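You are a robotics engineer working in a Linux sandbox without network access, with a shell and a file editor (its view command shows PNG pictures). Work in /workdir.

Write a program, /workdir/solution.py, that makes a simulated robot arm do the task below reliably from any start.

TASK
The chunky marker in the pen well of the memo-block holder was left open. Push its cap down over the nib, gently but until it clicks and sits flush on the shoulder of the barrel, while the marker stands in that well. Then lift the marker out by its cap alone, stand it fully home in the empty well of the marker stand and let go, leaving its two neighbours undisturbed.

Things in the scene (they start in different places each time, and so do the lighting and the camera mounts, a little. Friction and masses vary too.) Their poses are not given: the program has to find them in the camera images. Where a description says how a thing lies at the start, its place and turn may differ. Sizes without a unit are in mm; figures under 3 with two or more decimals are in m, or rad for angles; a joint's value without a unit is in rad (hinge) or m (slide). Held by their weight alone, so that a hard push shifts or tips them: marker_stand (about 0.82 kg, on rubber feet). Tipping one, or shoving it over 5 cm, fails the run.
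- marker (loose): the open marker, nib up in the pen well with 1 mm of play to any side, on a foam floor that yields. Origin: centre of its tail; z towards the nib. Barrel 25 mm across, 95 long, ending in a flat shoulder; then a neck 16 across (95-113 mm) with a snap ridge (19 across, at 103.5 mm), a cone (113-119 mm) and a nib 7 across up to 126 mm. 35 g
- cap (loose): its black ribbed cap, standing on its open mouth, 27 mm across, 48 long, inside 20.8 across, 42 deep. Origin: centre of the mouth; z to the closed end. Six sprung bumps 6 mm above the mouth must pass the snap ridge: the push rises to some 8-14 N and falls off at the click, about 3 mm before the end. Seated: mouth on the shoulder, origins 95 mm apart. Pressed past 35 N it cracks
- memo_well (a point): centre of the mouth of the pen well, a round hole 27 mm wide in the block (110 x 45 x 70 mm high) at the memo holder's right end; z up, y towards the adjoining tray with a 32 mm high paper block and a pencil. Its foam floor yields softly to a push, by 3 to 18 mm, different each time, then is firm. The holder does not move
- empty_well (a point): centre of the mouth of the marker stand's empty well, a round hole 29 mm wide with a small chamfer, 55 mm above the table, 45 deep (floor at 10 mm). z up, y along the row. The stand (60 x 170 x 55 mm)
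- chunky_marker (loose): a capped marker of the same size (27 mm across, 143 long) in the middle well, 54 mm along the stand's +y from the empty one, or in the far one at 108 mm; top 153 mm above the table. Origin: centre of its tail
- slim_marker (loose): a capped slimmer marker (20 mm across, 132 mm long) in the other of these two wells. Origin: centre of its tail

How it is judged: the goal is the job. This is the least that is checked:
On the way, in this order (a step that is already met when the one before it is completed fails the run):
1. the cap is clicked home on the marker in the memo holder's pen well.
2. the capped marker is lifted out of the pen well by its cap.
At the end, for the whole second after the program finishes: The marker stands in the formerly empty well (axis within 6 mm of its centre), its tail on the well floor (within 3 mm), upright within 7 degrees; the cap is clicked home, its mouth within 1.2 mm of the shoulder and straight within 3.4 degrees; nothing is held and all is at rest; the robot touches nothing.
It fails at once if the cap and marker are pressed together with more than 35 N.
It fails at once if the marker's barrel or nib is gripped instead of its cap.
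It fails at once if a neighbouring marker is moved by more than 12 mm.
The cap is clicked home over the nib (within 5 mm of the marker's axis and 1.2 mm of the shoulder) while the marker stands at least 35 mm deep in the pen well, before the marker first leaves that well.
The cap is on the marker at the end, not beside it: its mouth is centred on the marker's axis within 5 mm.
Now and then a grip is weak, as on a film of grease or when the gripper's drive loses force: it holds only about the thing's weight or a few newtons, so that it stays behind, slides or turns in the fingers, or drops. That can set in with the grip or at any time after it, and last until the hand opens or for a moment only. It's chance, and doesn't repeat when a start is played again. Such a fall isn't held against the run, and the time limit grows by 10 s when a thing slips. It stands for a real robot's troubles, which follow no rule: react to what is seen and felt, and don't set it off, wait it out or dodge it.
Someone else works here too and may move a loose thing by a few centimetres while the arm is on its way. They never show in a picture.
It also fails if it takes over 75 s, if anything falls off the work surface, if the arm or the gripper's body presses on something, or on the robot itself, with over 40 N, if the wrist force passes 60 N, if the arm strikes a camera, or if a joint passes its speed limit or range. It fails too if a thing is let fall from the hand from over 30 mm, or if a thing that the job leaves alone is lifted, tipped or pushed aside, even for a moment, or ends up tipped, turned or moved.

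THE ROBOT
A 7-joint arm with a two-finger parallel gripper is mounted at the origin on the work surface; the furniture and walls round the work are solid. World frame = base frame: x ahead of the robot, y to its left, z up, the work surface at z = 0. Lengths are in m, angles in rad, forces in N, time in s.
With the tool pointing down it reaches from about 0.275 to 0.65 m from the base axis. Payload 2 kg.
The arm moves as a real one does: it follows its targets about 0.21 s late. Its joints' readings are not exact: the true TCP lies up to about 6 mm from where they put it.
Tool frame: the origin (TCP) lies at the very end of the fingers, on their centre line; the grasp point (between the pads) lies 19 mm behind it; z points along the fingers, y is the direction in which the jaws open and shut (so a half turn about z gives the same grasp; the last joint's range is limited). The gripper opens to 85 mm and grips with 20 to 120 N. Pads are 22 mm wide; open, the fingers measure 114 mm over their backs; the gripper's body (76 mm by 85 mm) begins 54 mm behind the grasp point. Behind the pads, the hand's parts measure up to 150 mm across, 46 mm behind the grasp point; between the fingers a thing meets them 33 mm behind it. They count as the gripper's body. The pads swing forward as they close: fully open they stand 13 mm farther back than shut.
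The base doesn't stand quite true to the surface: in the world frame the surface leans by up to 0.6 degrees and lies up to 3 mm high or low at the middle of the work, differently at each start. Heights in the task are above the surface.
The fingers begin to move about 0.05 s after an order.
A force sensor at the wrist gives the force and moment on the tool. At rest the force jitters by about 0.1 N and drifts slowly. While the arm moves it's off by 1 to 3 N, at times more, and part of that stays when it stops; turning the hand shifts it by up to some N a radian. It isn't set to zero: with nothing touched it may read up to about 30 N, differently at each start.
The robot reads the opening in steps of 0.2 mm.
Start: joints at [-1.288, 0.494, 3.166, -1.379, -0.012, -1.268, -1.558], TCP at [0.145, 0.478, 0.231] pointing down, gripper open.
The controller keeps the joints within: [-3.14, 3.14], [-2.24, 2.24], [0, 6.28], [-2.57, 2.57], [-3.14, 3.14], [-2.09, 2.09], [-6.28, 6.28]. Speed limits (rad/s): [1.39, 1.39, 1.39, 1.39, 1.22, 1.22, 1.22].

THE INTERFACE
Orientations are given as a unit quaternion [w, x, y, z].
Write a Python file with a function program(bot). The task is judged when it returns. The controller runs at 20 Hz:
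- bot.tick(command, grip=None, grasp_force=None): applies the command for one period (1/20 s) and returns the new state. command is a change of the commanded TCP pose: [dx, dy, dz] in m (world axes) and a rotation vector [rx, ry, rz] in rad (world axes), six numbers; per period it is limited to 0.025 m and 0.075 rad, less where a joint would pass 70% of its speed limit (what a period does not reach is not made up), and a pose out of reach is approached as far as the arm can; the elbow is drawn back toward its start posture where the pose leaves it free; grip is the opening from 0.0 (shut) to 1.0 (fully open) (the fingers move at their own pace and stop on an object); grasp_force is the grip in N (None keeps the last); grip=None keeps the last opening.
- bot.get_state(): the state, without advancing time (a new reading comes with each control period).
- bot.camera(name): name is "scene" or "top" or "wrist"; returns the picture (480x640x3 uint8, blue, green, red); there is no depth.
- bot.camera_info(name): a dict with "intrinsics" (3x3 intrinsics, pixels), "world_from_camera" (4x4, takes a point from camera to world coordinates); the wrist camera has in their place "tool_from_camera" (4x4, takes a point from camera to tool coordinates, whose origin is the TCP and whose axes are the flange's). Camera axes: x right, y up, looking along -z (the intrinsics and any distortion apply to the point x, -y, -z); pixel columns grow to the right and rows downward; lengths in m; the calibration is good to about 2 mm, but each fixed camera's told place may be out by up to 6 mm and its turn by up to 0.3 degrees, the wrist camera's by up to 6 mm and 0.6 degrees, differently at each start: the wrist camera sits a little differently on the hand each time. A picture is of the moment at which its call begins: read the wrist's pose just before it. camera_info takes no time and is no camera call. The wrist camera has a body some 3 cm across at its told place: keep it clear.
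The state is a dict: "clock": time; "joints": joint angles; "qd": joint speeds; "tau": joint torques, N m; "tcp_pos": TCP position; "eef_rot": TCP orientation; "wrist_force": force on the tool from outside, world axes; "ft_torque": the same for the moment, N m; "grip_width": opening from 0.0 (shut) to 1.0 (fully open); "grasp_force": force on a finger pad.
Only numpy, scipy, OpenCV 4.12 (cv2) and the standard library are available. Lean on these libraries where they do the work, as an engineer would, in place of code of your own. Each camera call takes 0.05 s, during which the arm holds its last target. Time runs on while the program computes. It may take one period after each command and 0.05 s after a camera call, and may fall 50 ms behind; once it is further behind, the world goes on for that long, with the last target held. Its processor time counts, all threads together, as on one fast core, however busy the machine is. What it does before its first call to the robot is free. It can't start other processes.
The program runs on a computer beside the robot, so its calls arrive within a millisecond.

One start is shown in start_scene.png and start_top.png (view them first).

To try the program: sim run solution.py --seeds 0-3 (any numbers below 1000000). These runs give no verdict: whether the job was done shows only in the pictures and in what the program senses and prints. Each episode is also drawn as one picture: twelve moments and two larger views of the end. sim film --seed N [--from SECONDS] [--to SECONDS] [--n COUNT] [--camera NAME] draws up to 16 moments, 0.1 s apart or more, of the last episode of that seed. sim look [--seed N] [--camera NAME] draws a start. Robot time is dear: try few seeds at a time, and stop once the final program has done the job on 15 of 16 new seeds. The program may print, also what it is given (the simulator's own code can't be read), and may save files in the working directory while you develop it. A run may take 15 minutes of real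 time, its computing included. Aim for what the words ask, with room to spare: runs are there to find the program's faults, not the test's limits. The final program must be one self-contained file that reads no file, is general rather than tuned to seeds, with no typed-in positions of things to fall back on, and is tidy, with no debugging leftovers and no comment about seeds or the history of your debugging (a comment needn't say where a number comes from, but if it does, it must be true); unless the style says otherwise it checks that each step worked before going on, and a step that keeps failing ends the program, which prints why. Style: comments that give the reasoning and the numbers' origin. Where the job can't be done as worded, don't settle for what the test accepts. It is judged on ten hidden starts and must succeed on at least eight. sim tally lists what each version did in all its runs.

```bash
cd /workdir; ls -la; sim --help; nproc; python3 -V
```

View /workdir/start_scene.png

View /workdir/start_top.png

```text
total 808
drwxr-xr-x  3 agent agent   4096 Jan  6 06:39 .
drwxr-xr-x 23 root  root    4096 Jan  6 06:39 ..
drwxr-xr-x  2 agent agent   4096 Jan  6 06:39 pics
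-rw-r--r--  1 agent agent 442118 Jan  1  1970 start_scene.png
-rw-r--r--  1 agent agent 368723 Jan  1  1970 start_top.png
usage: sim [-h] {run,look,film,tally} ...

positional arguments:
  {run,look,film,tally}

options:
  -h, --help            show this help message and exit
4
Python 3.13.15
```

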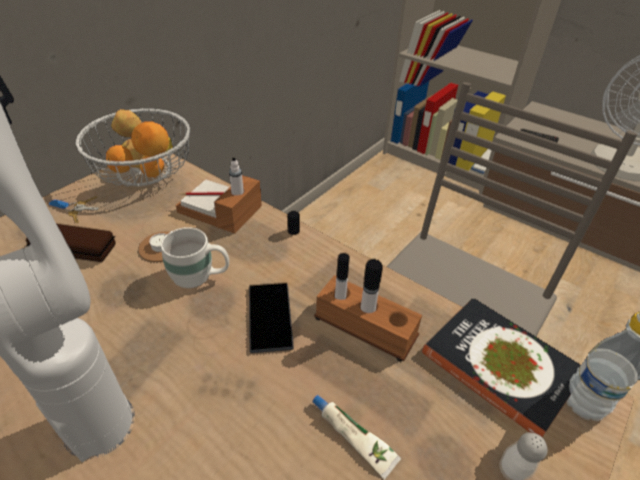

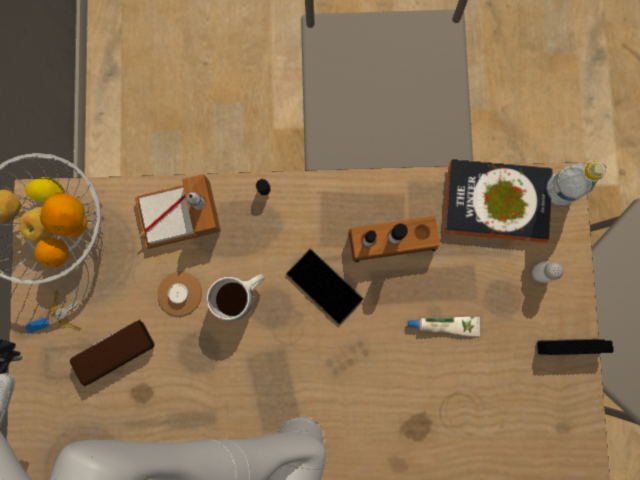

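```bash
cd /workdir; sim run --help; sim look --help; sim film --help; for s in 1 2 3; do sim look --seed $s; done; sim look --seed 1 --camera wrist; ls pics; sim tally
```

```text
usage: sim run [-h] [--seeds SEEDS] [--film] program

positional arguments:
  program

options:
  -h, --help     show this help message and exit
  --seeds SEEDS
  --film
usage: sim look [-h] [--seed SEED] [--camera CAMERA]

options:
  -h, --help       show this help message and exit
  --seed SEED
  --camera CAMERA
usage: sim film [-h] [--seed SEED] [--from START] [--to STOP] [--n N]
                [--camera CAMERA]

options:
  -h, --help       show this help message and exit
  --seed SEED
  --from START
  --to STOP
  --n N
  --camera CAMERA
picture: /workdir/pics/look_1.png
picture: /workdir/pics/look_2.png
picture: /workdir/pics/look_3.png
picture: /workdir/pics/look_4.png
look_1.png
look_2.png
look_3.png
look_4.png
no runs yet
```

```bash
cd /workdir; for s in 1 2 3 4 5 6; do sim look --seed $s --camera top; done; python3 -c "
import cv2,numpy as np,glob
for f in sorted(glob.glob('pics/*')): print(f,cv2.imread(f).shape)
a=[cv2.imread(f'pics/look_{i}.png') for i in range(5,11)]
cv2.imwrite('m.png',np.vstack([np.hstack(a[0:2]),np.hstack(a[2:4]),np.hstack(a[4:6])]))
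a=[cv2.imread(f'pics/look_{i}.png') for i in range(1,5)]
cv2.imwrite('m2.png',np.vstack([np.hstack(a[0:2]),np.hstack(a[2:4])]))
"
```

View /workdir/m.png

View /workdir/m2.png

```text
picture: /workdir/pics/look_5.png
picture: /workdir/pics/look_6.png
picture: /workdir/pics/look_7.png
picture: /workdir/pics/look_8.png
picture: /workdir/pics/look_9.png
picture: /workdir/pics/look_10.png
pics/look_1.png (480, 640, 3)
pics/look_10.png (480, 640, 3)
pics/look_2.png (480, 640, 3)
pics/look_3.png (480, 640, 3)
pics/look_4.png (480, 640, 3)
pics/look_5.png (480, 640, 3)
pics/look_6.png (480, 640, 3)
pics/look_7.png (480, 640, 3)
pics/look_8.png (480, 640, 3)
pics/look_9.png (480, 640, 3)
```

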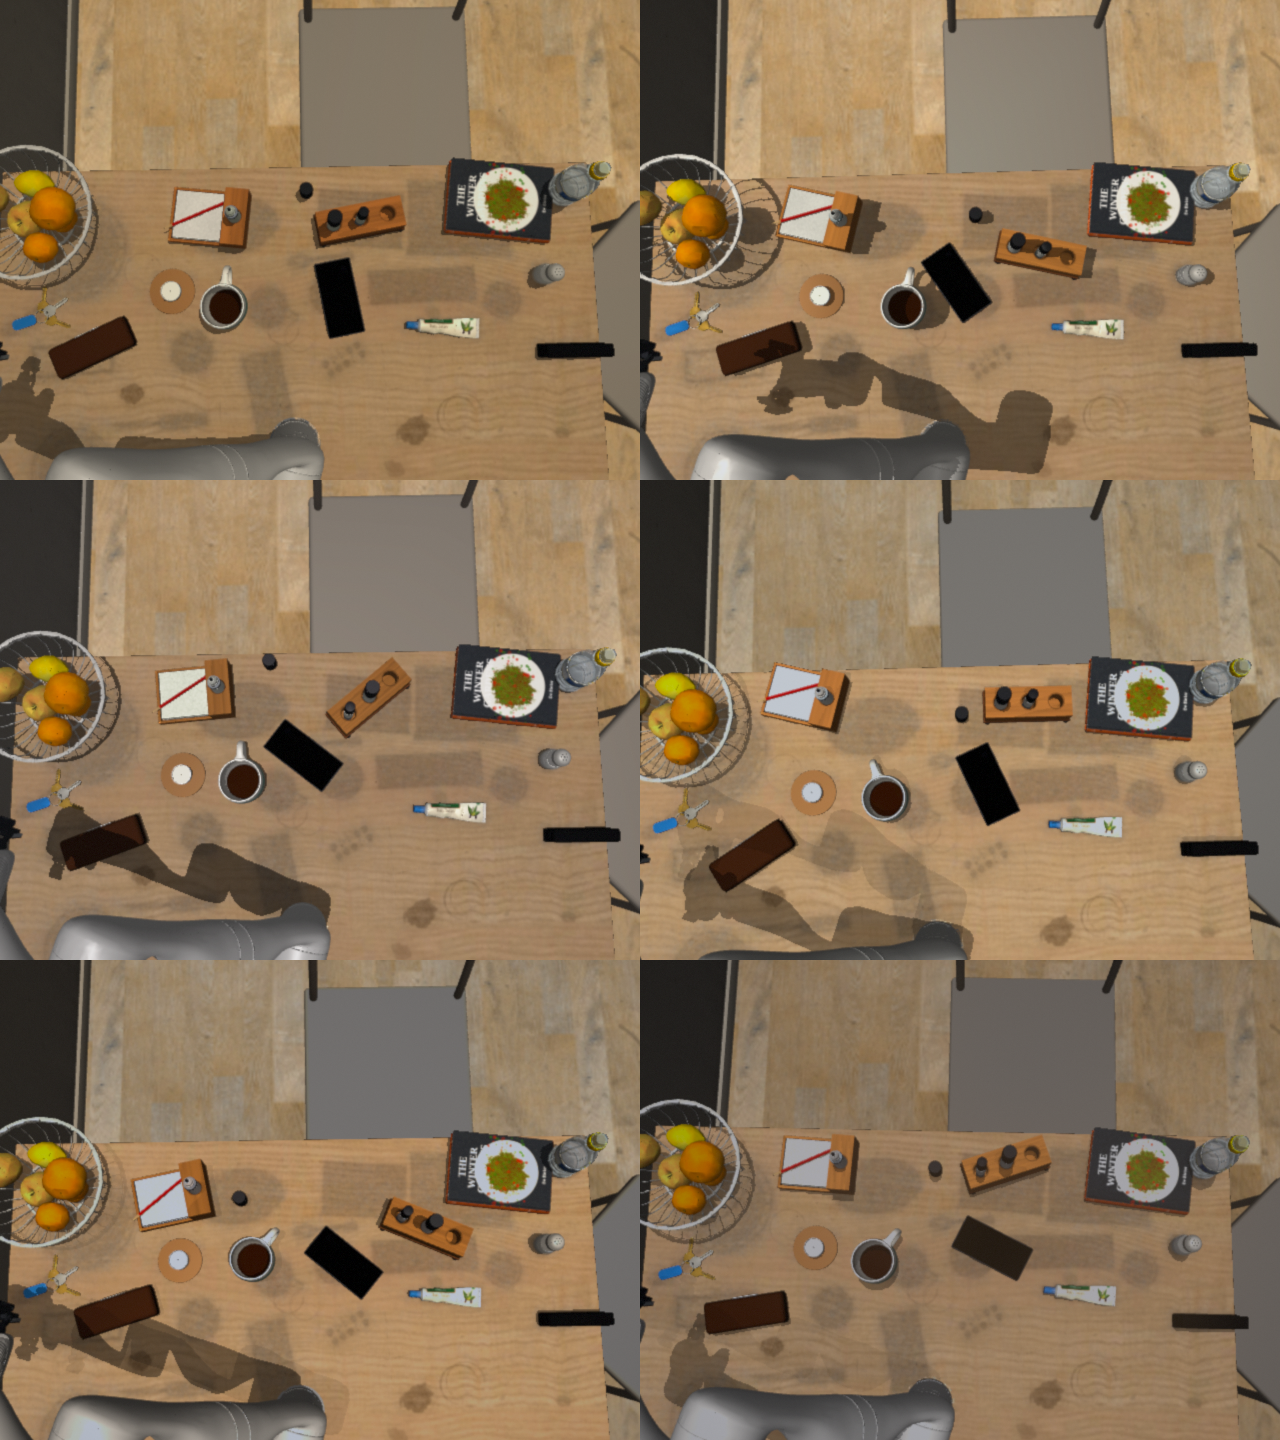

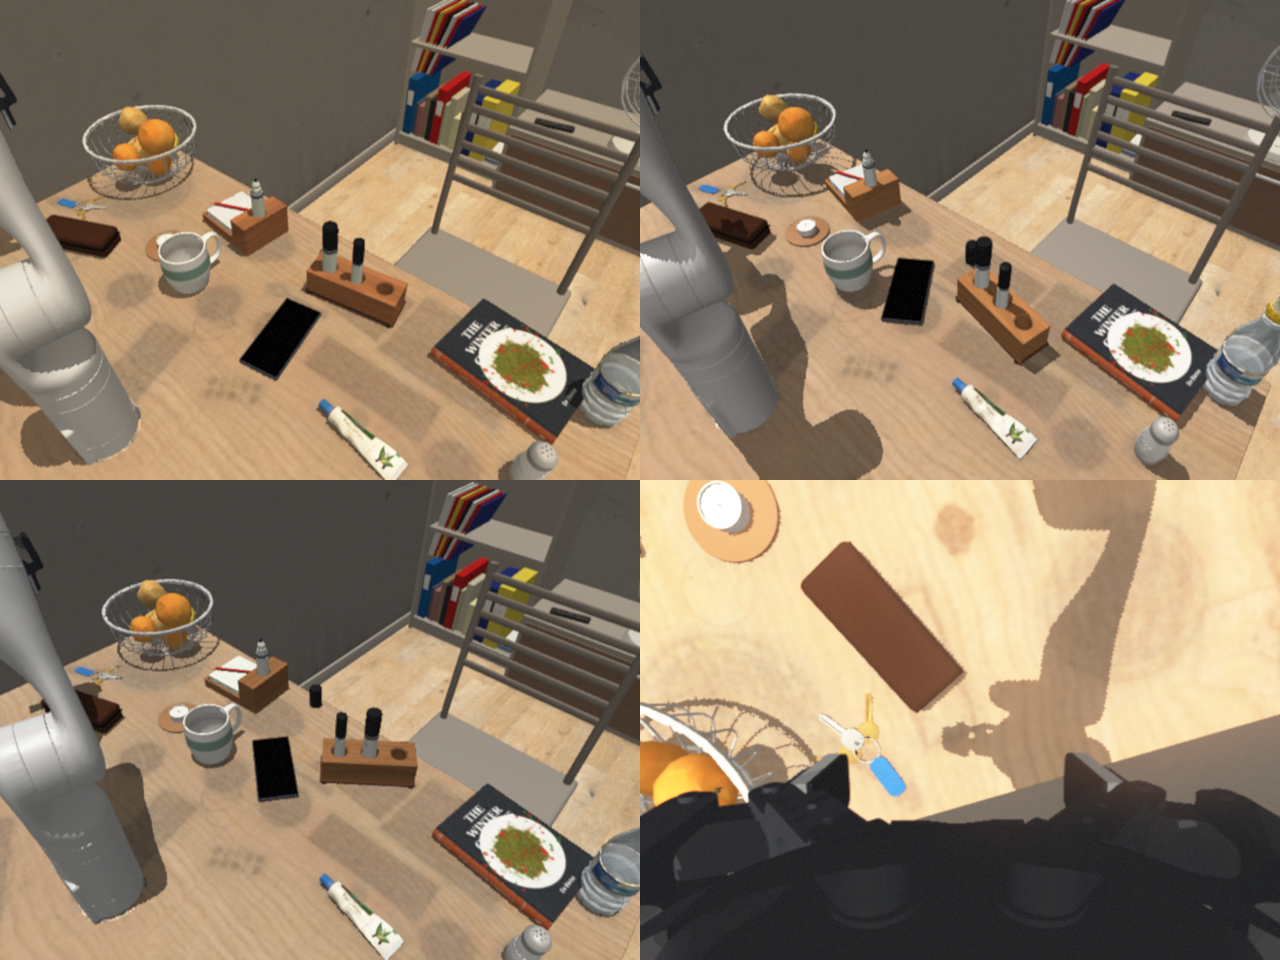

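```bash
cd /workdir; mkdir -p d; cat > p0.py <<'E'
import numpy as np, cv2, pickle
np.set_printoptions(precision=4,suppress=True,linewidth=150)
def program(bot):
    print(bot.get_state())
    for n in ("scene","top","wrist"): print(n,bot.camera_info(n))
E
sim run p0.py --seeds 1
```

```text
seed 1: ran (1.3 s)
  peaks (forces smoothed over 0.04 s; joint_speed as a share of its limit): {'wrist_N': 0.01, 'joint_speed': 0.0}
  printed:
    {'clock': 0.0, 'joints': array([-1.2883,  0.4945,  3.1659, -1.379 , -0.0121, -1.2683, -1.5581]), 'qd': array([-0.0029,  0.0002,  0.0034,  0.0026,  0.0019,  0.0025,  0.0012]), 'tau': array([  0.1332, -18.0978,  -0.0221,   8.5661,   0.0349,   0.0602,   0.0107]), 'tcp_pos': array([0.1453, 0.4784, 0.2313]), 'eef_rot': array([ 0.    ,  0.8033,  0.5956, -0.    ]), 'wrist_force': array([ 0.7518, -4.7959, -2.175 ]), 'ft_torque': array([-0.0484,  0.0015, -0.0505]), 'grasp_force': 0.0, 'grip_width': 1.0006557377049181}
    scene {'intrinsics': array([[474.611 ,   0.    , 316.5813],
           [  0.    , 474.611 , 242.9742],
           [  0.    ,   0.    ,   1.    ]]), 'world_from_camera': array([[ 0.6338,  0.5378, -0.5559, -0.0429],
           [-0.7735,  0.433 , -0.4629, -0.4452],
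           [-0.0083,  0.7234,  0.6904,  0.6763],
           [ 0.    ,  0.    ,  0.    ,  1.    ]])}
    top {'intrinsics': array([[680.875 ,   0.    , 319.2703],
           [  0.    , 680.875 , 229.7532],
           [  0.    ,   0.    ,   1.    ]]), 'world_from_camera': array([[-0.0191,  0.9926, -0.12  ,  0.2487],
           [-0.9998, -0.0184,  0.0072, -0.0393],
           [ 0.0049,  0.1201,  0.9927,  1.3676],
           [ 0.    ,  0.    ,  0.    ,  1.    ]])}
    wrist {'intrinsics': array([[368.9455,   0.    , 316.0588],
           [  0.    , 368.9455, 238.7506],
           [  0.    ,   0.    ,   1.    ]]), 'tool_from_camera': array([[-0.0013, -0.984 , -0.1783, -0.0469],
           [-1.    ,  0.0013, -0.0001,  0.0037],
           [ 0.0004,  0.1783, -0.984 , -0.1549],
           [ 0.    ,  0.    ,  0.    ,  1.    ]])}
1 run
```

```bash
cd /workdir; mkdir -p tops; for s in $(seq 0 29); do f=$(sim look --seed $s --camera top | awk '{print $2}'); mv $f tops/t$s.png; done; python3 -c "
import cv2,numpy as np,glob
a=[cv2.imread(f'tops/t{i}.png')[130:350,90:510] for i in range(0,30)]
cv2.imwrite('m.png',np.vstack([np.hstack(a[i:i+4]) for i in range(0,28,4)]))
"; sim tally
```

View /workdir/m.png

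```text
version 1, p0.py: 1 runs, on seeds 1; peak wrist force 0 N, highest fall 0 mm, largest shift of a thing to be left alone 0 mm
The program as it stands hasn't run.
```

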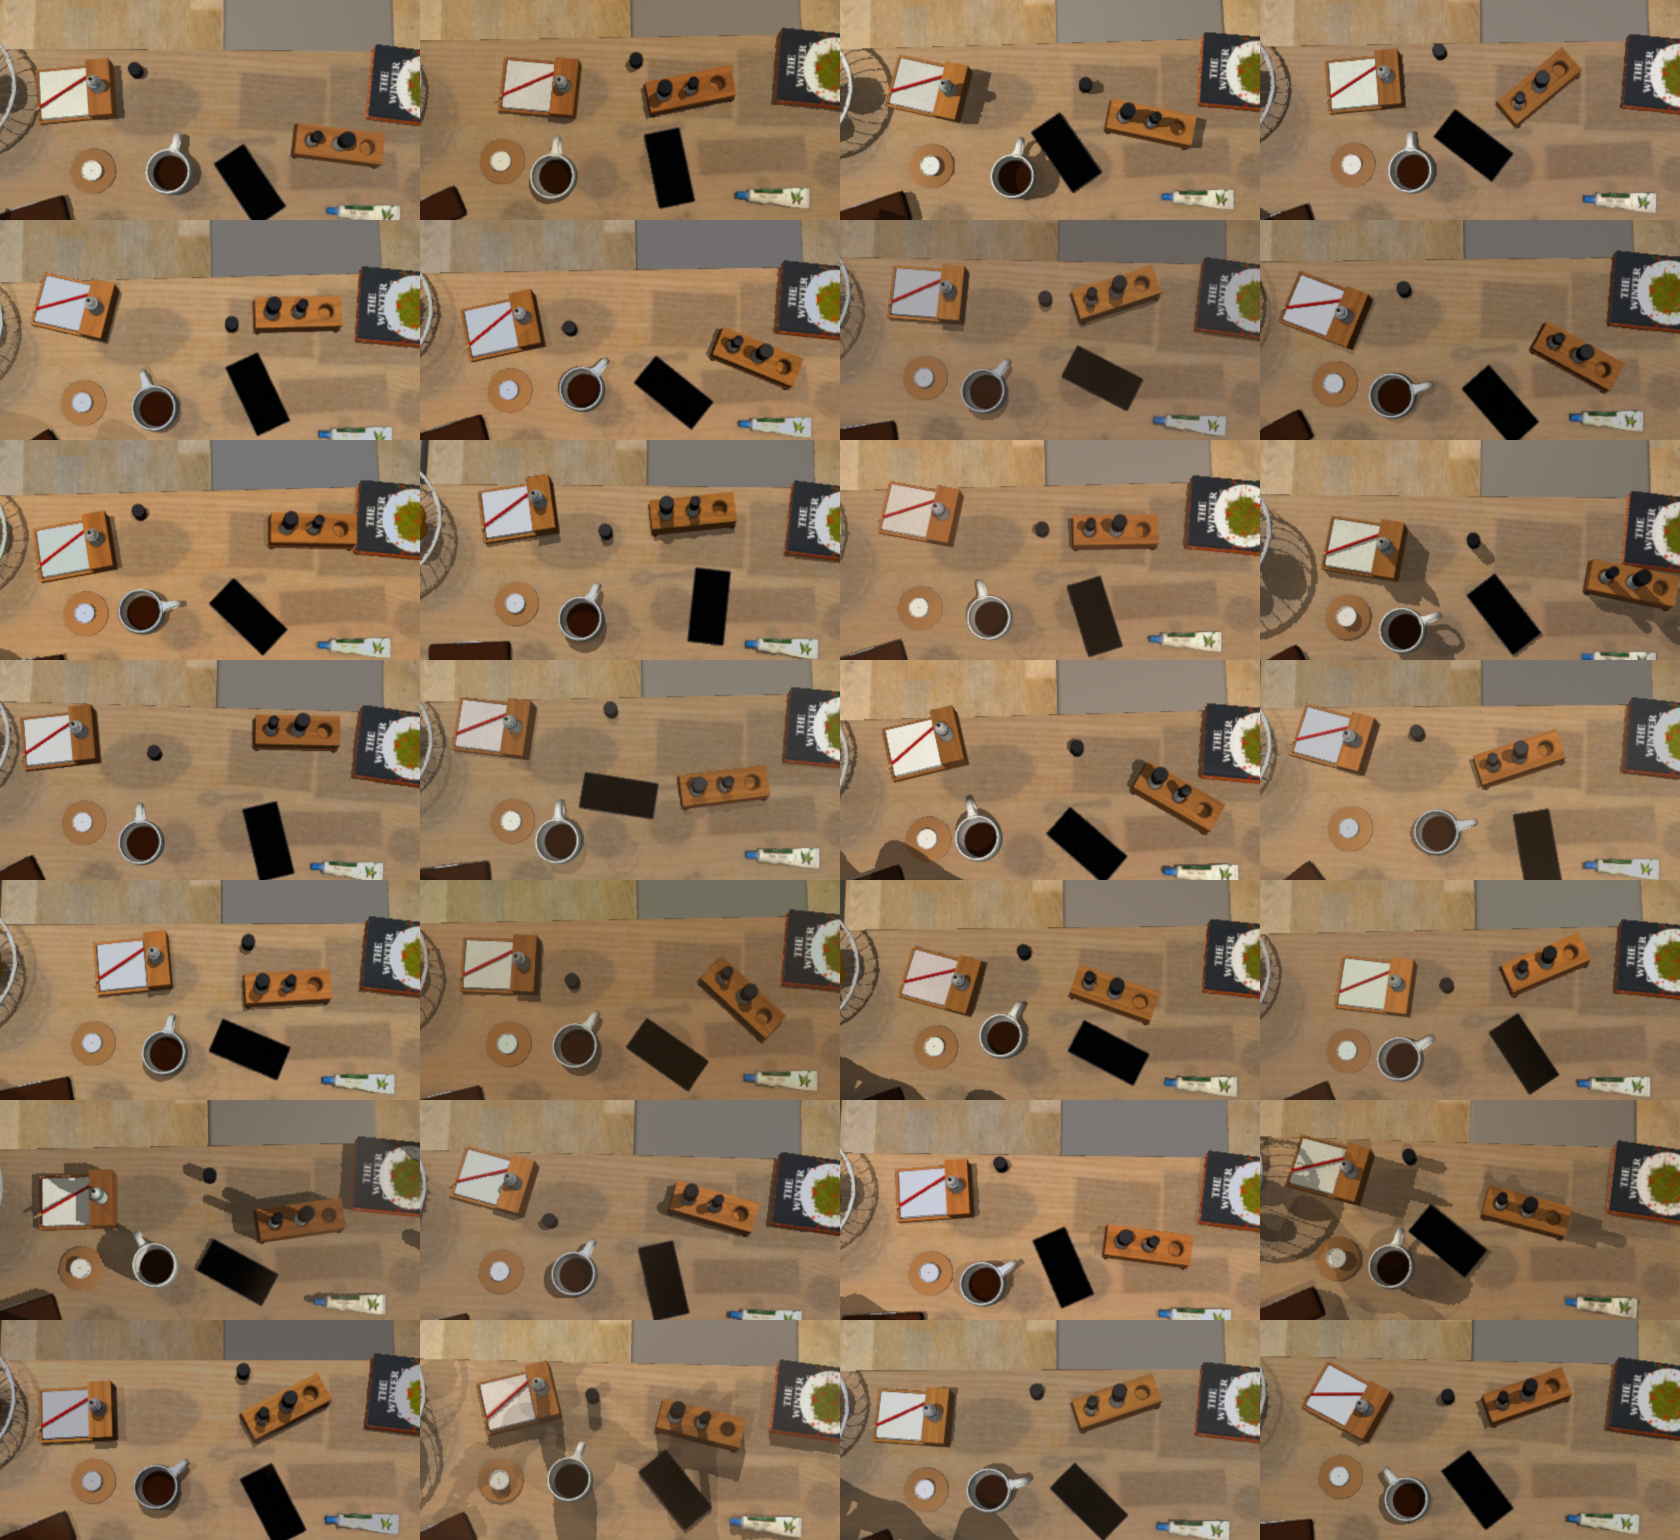

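```bash
cd /workdir; cat > c.py <<'E'
import cv2,numpy as np
rows=[]
for i in [1,6,10,15,17,20,23,25]:
    im=cv2.imread(f'tops/t{i}.png'); f=cv2.GaussianBlur(im.astype(np.float32),(0,0),0.8)+4
    c=np.log(f[...,2]/f[...,0]); m=np.median(c[200:420,120:560]); g=np.log(f[...,2]/f[...,1]); mg=np.median(g[200:420,120:560])
    v=f[...,2]/np.median(f[200:420,120:560,2])
    print(i,m,mg)
    G=lambda x:cv2.cvtColor(np.clip(x,0,255).astype(np.uint8),cv2.COLOR_GRAY2BGR)
    rows.append(np.hstack([x[130:350,90:510] for x in (im,G((c-m)*170+128),G((g-mg)*400+128),G(v*160))]))
cv2.imwrite('m.png',np.vstack(rows))
E
python3 c.py
```

View /workdir/m.png

```text
1 0.57042927 0.22177824
6 0.46858588 0.20098835
10 0.5185033 0.2197361
15 0.5099585 0.20599675
17 0.60793805 0.2467643
20 0.47801116 0.1949828
23 0.5551146 0.22675821
25 0.49989602 0.20825
```

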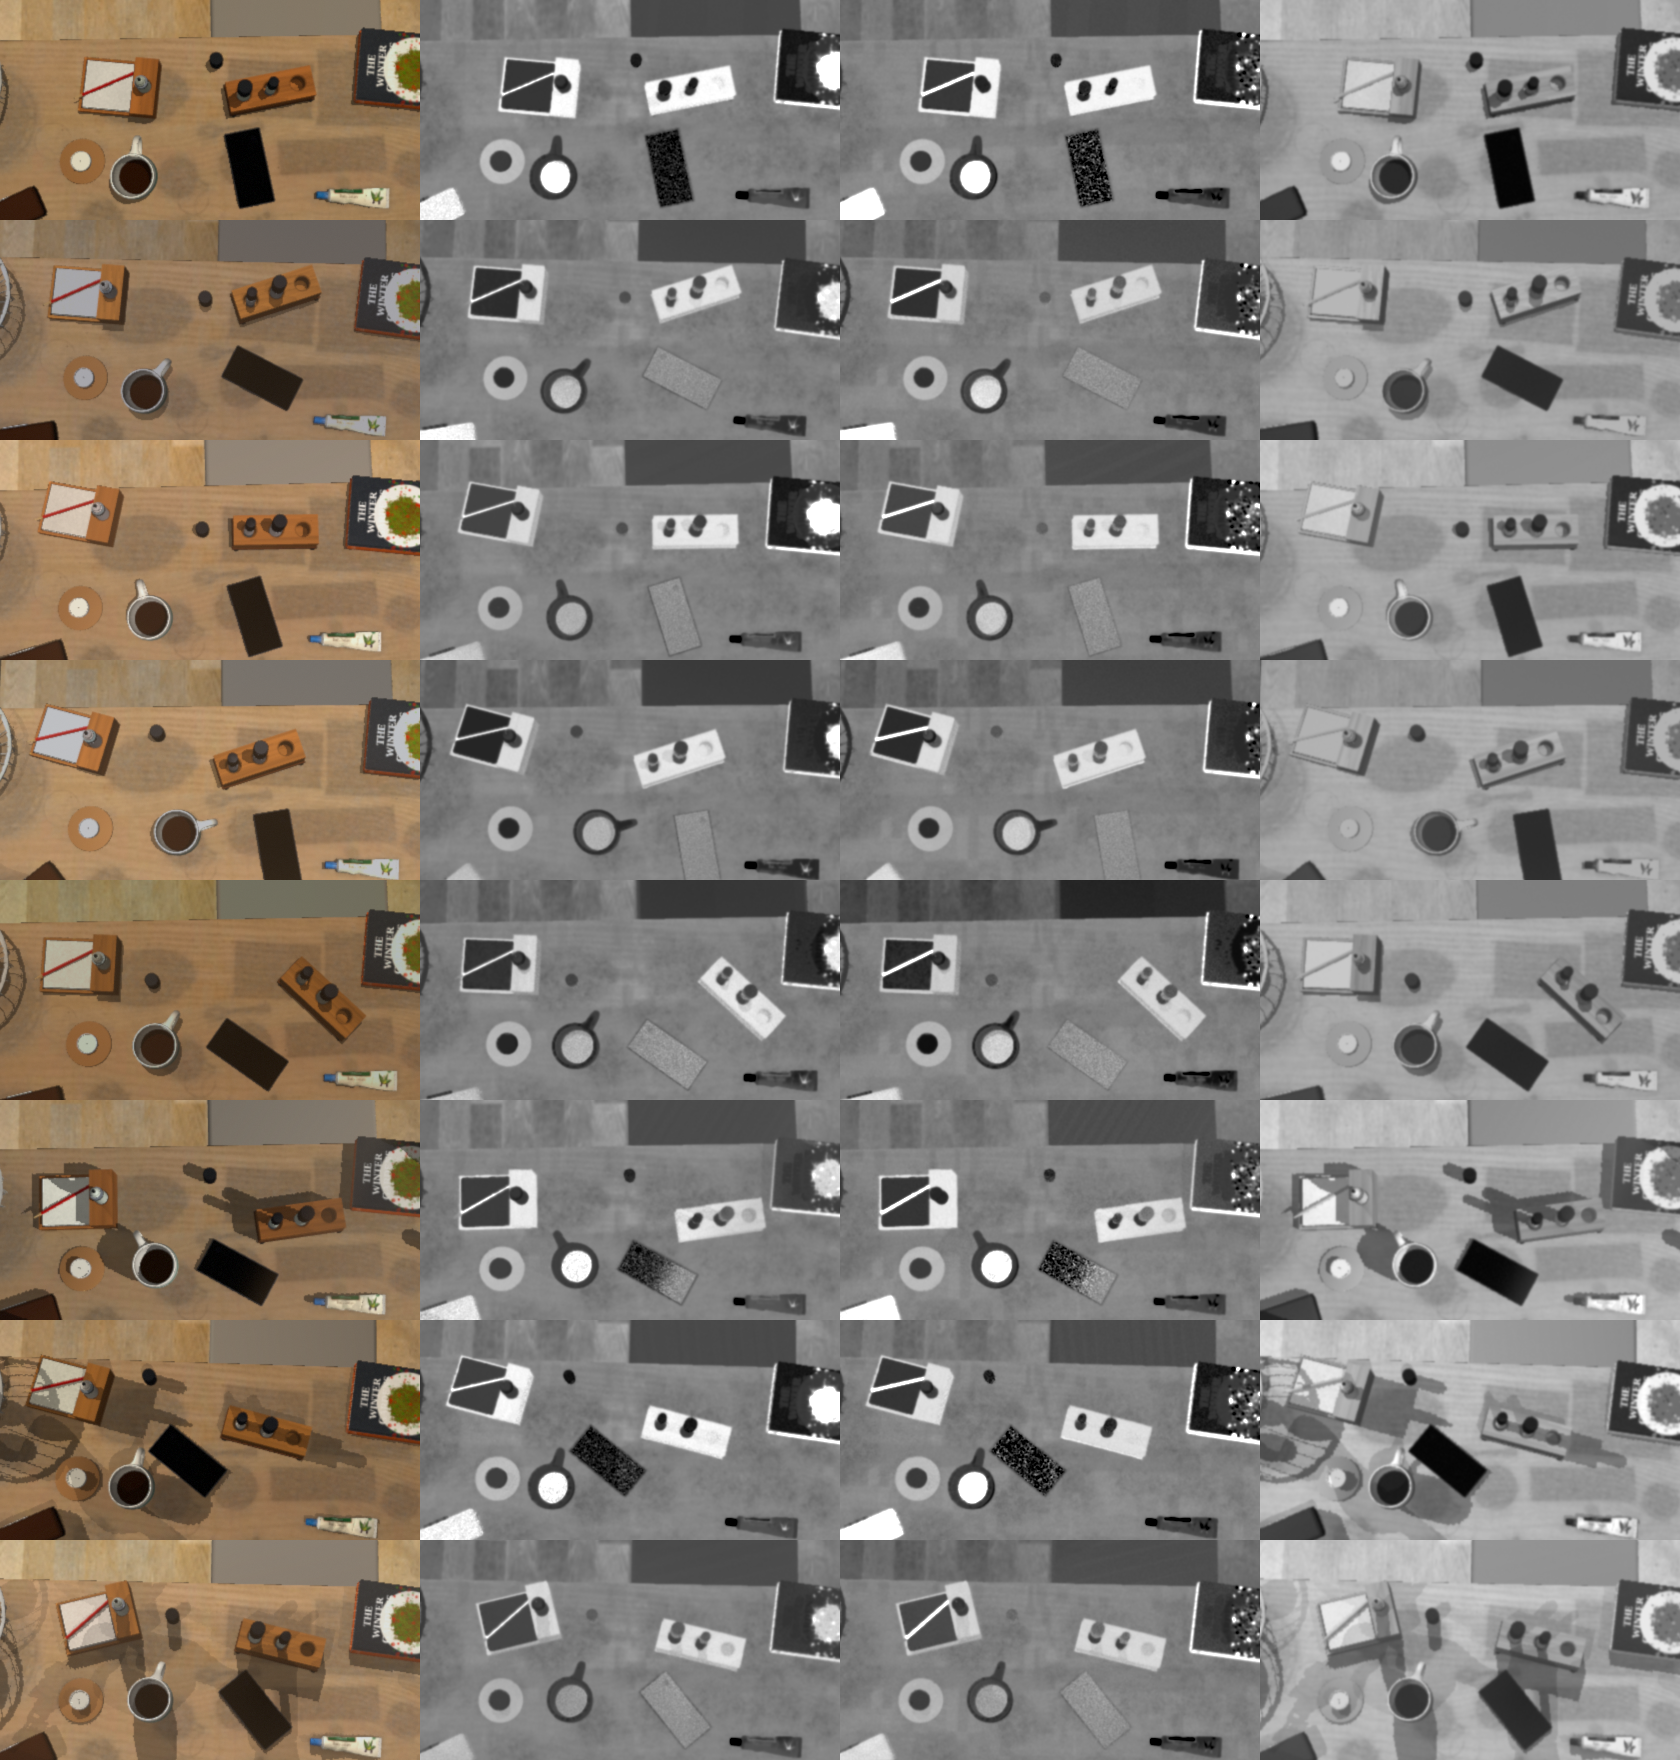

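```bash
cd /workdir; cat > base.py <<'E'
import numpy as np, cv2
from scipy.spatial.transform import Rotation as Rot
from scipy.optimize import least_squares
from scipy import ndimage
cv2.setNumThreads(1)
FLIP=np.diag([1.,-1,-1,1])
class View:
    def __init__(s,img,K,T):
        s.img=img; s.K=K; s.T=T@FLIP
    def project(s,P):
        q=(np.asarray(P)-s.T[:3,3])@s.T[:3,:3]@s.K.T
        return q[...,:2]/q[...,2:]
    def hit(s,uv,z):
        d=s.T[:3,:3]@np.linalg.solve(s.K,[uv[0],uv[1],1.]); o=s.T[:3,3]
        return o+d*(z-o[2])/d[2]
def rect(v,img,z,x0=0.2,y0=-0.45,nx=240,ny=450,px=0.002):
    X,Y=np.meshgrid(x0+px*np.arange(nx),y0+px*np.arange(ny),indexing='ij')
    uv=v.project(np.stack([X,Y,np.full_like(X,z)],-1)).astype(np.float32)
    return cv2.remap(img,uv[...,0],uv[...,1],cv2.INTER_LINEAR,borderMode=cv2.BORDER_REPLICATE)
K1=np.array([[680.875,0,319.27],[0,680.875,229.75],[0,0,1]])
T1=np.array([[-0.0191,0.9926,-0.12,0.2487],[-0.9998,-0.0184,0.0072,-0.0393],[0.0049,0.1201,0.9927,1.3676],[0,0,0,1]])
E
python3 -c "
from base import *
v=View(cv2.imread('tops/t1.png'),K1,T1)
cv2.imwrite('m.png',cv2.resize(rect(v,v.img,0.055,px=.001,x0=.3,y0=-.25,nx=300,ny=520),None,fx=3,fy=3))
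print(v.hit((306,190),.048),v.hit((231,210),.15),v.hit((388,213),.055),v.hit((334,216),.153))
"
```

View /workdir/m.png

```text
[ 0.48740583 -0.02429192  0.048     ] [0.43477264 0.11062547 0.15      ] [ 0.4377655  -0.18336558  0.055     ] [ 0.4199809  -0.07511991  0.153     ]
```

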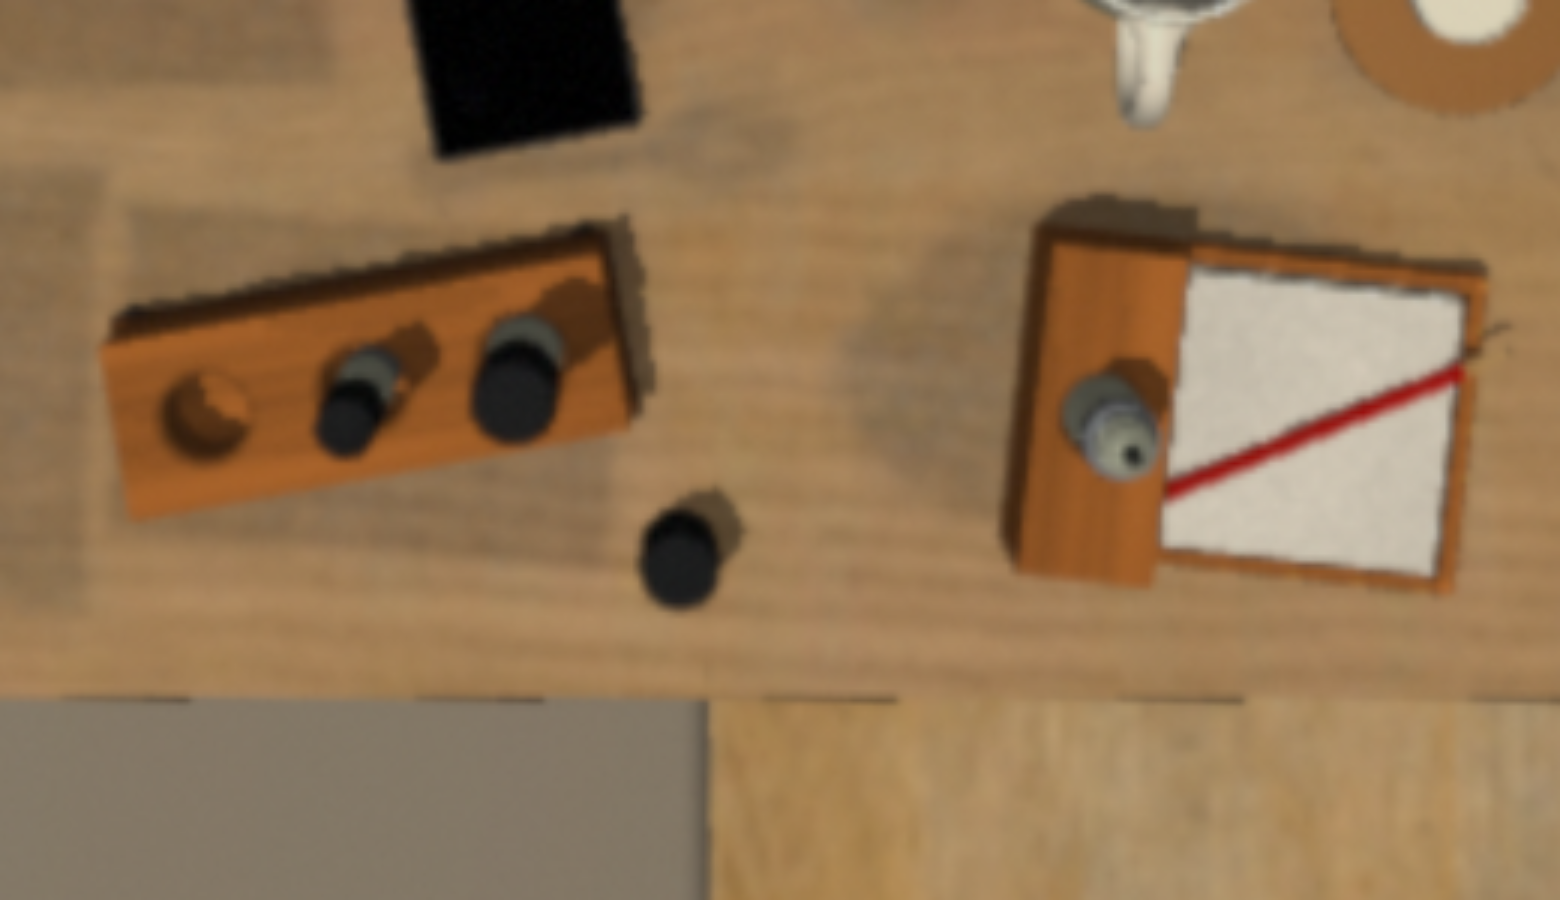

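```bash
cd /workdir; cat > p1.py <<'E'
import numpy as np, cv2, pickle
from scipy.spatial.transform import Rotation as Rot
np.set_printoptions(precision=4,suppress=True,linewidth=150)
def down(y): return Rot.from_euler('z',y,degrees=True)*Rot.from_euler('x',np.pi)
def program(bot):
    s=bot.get_state(); C=[s['tcp_pos'].copy(),Rot.from_quat(s['eef_rot'],scalar_first=True)]
    log=[];shots=[]
    def tick(c,g=None):
        s=bot.tick(c,g); log.append((C[0].copy(),s)); return s
    def go(p,yaw,g=None,wait=10):
        p=np.array(p);R=down(yaw);d=p-C[0];r=(R*C[1].inv()).as_rotvec()
        n=int(max(np.linalg.norm(d)/.3,np.linalg.norm(r)/.7,.2)*1.5*20)+1
        u=np.linspace(0,1,n+1);u=np.diff(3*u*u-2*u**3)
        for k in u:
            C[0]=C[0]+d*k; tick(np.r_[d*k,r*k],g)
        C[1]=R
        e=[]
        for k in range(wait): s=tick(np.zeros(6),g); e.append(np.linalg.norm(s['tcp_pos']-p)*1e3)
        print(round(s['clock'],2),np.round(e,2),(s['tcp_pos']-p)*1e3,(Rot.from_quat(s['eef_rot'],scalar_first=True)*R.inv()).as_rotvec(),s['wrist_force'],s['grip_width'])
    def shot():
        s=bot.get_state(); shots.append((s,bot.camera('wrist')))
    shot()
    go([.435,.11,.2],90);shot()
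    go([.435,.11,.2],45,0.5);shot()
    go([.435,.11,.2],0,0.0);shot()
    go([.435,.11,.2],-90,0.3);shot()
    go([.435,.14,.19],-90,1.0);shot()
    go([.438,-.183,.2],0);shot()
    go([.438,-.183,.2],100);shot()
    go([.438,-.183,.12],100,0.6);shot()
    go([.438,-.183,.2],100,1)
    go([.487,-.024,.2],-100);shot()
    go([.487,-.024,.09],-130);shot()
    pickle.dump((log,shots,bot.camera_info('wrist')),open('d/p1.pkl','wb'))
E
sim run p1.py --seeds 1; python3 -c "
import pickle,cv2,numpy as np
l,s,i=pickle.load(open('d/p1.pkl','rb'));a=[x[1] for x in s];a+=[a[0]*0]*(12-len(a))
cv2.imwrite('m.png',np.vstack([np.hstack(a[i:i+3]) for i in range(0,12,3)]))"
```

View /workdir/m.png

```text
seed 1: ran (32.05 s)
  peaks (forces smoothed over 0.04 s; joint_speed as a share of its limit): {'wrist_N': 1.25, 'joint_speed': 0.7}
  printed:
    2.9 [21.3  18.31 16.29 14.95 14.1  13.57 13.24 13.04 12.92 12.85] [-7.7802 10.1861  0.8398] [-0.      0.     -0.0084] [ 0.9656 -4.3395 -2.3381] 1.0006557377049181
    5.15 [12.71 12.71 12.72 12.73 12.74 12.74 12.74 12.75 12.75 12.75] [-7.6998 10.1263  0.8493] [-0.      0.     -0.0073] [ 0.1418 -4.9648 -1.9497] 0.5003278688524591
    7.4 [12.71 12.72 12.74 12.74 12.74 12.75 12.75 12.74 12.75 12.75] [-7.6963 10.1275  0.8427] [-0.      0.     -0.0073] [-0.7926 -4.7912 -2.1425] 0.0
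    11.35 [12.75 12.74 12.74 12.74 12.75 12.75 12.74 12.74 12.74 12.75] [-7.6978 10.1233  0.8429] [-0.      0.     -0.0076] [-0.9892 -2.7488 -2.3318] 0.30121779859484776
    12.25 [ 8.98  8.64  9.51 10.52 11.29 11.81 12.17 12.4  12.54 12.63] [-7.7365  9.939   0.8878] [-0.      0.0001 -0.0077] [-1.04   -2.7595 -2.1394] 1.0006557377049181
    16.2 [29.41 28.45 27.79 27.36 27.12 26.95 26.83 26.76 26.72 26.69] [-7.7368 25.5369  0.3651] [-0.      0.     -0.0832] [-1.2515 -4.6636 -2.1804] 1.0006557377049181
    20.5 [26.65 26.65 26.65 26.65 26.65 26.65 26.65 26.65 26.65 26.65] [-7.725  25.5033  0.3674] [-0.      0.     -0.0831] [ 1.1531 -4.267  -2.2626] 1.0006557377049181
    21.5 [35.11 30.85 28.66 27.65 27.21 27.   26.89 26.82 26.73 26.72] [-7.8029 25.5486  0.7113] [ 0.0002  0.0005 -0.0828] [ 0.9275 -4.351  -2.0411] 0.5998829039812646
    22.5 [34.79 30.23 27.82 26.8  26.45 26.38 26.41 26.47 26.52 26.56] [-7.6072 25.447   0.0359] [-0.0002 -0.0005 -0.0828] [ 1.0172 -4.3665 -2.0326] 1.0006557377049181
    29.0 [26.25 26.4  26.49 26.56 26.6  26.62 26.64 26.65 26.65 26.65] [-7.739  25.4978  0.3579] [ 0.     0.    -0.083] [-0.8507 -2.6287 -2.1084] 1.0006557377049181
    30.7 [27.94 27.33 27.04 26.89 26.8  26.75 26.73 26.7  26.7  26.69] [-7.7768 25.5286  0.4653] [ 0.      0.0002 -0.0818] [-0.156  -2.0418 -2.1788] 1.0006557377049181
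seed 1 drawn, picture: /workdir/pics/film_2_1.png
1 run
```

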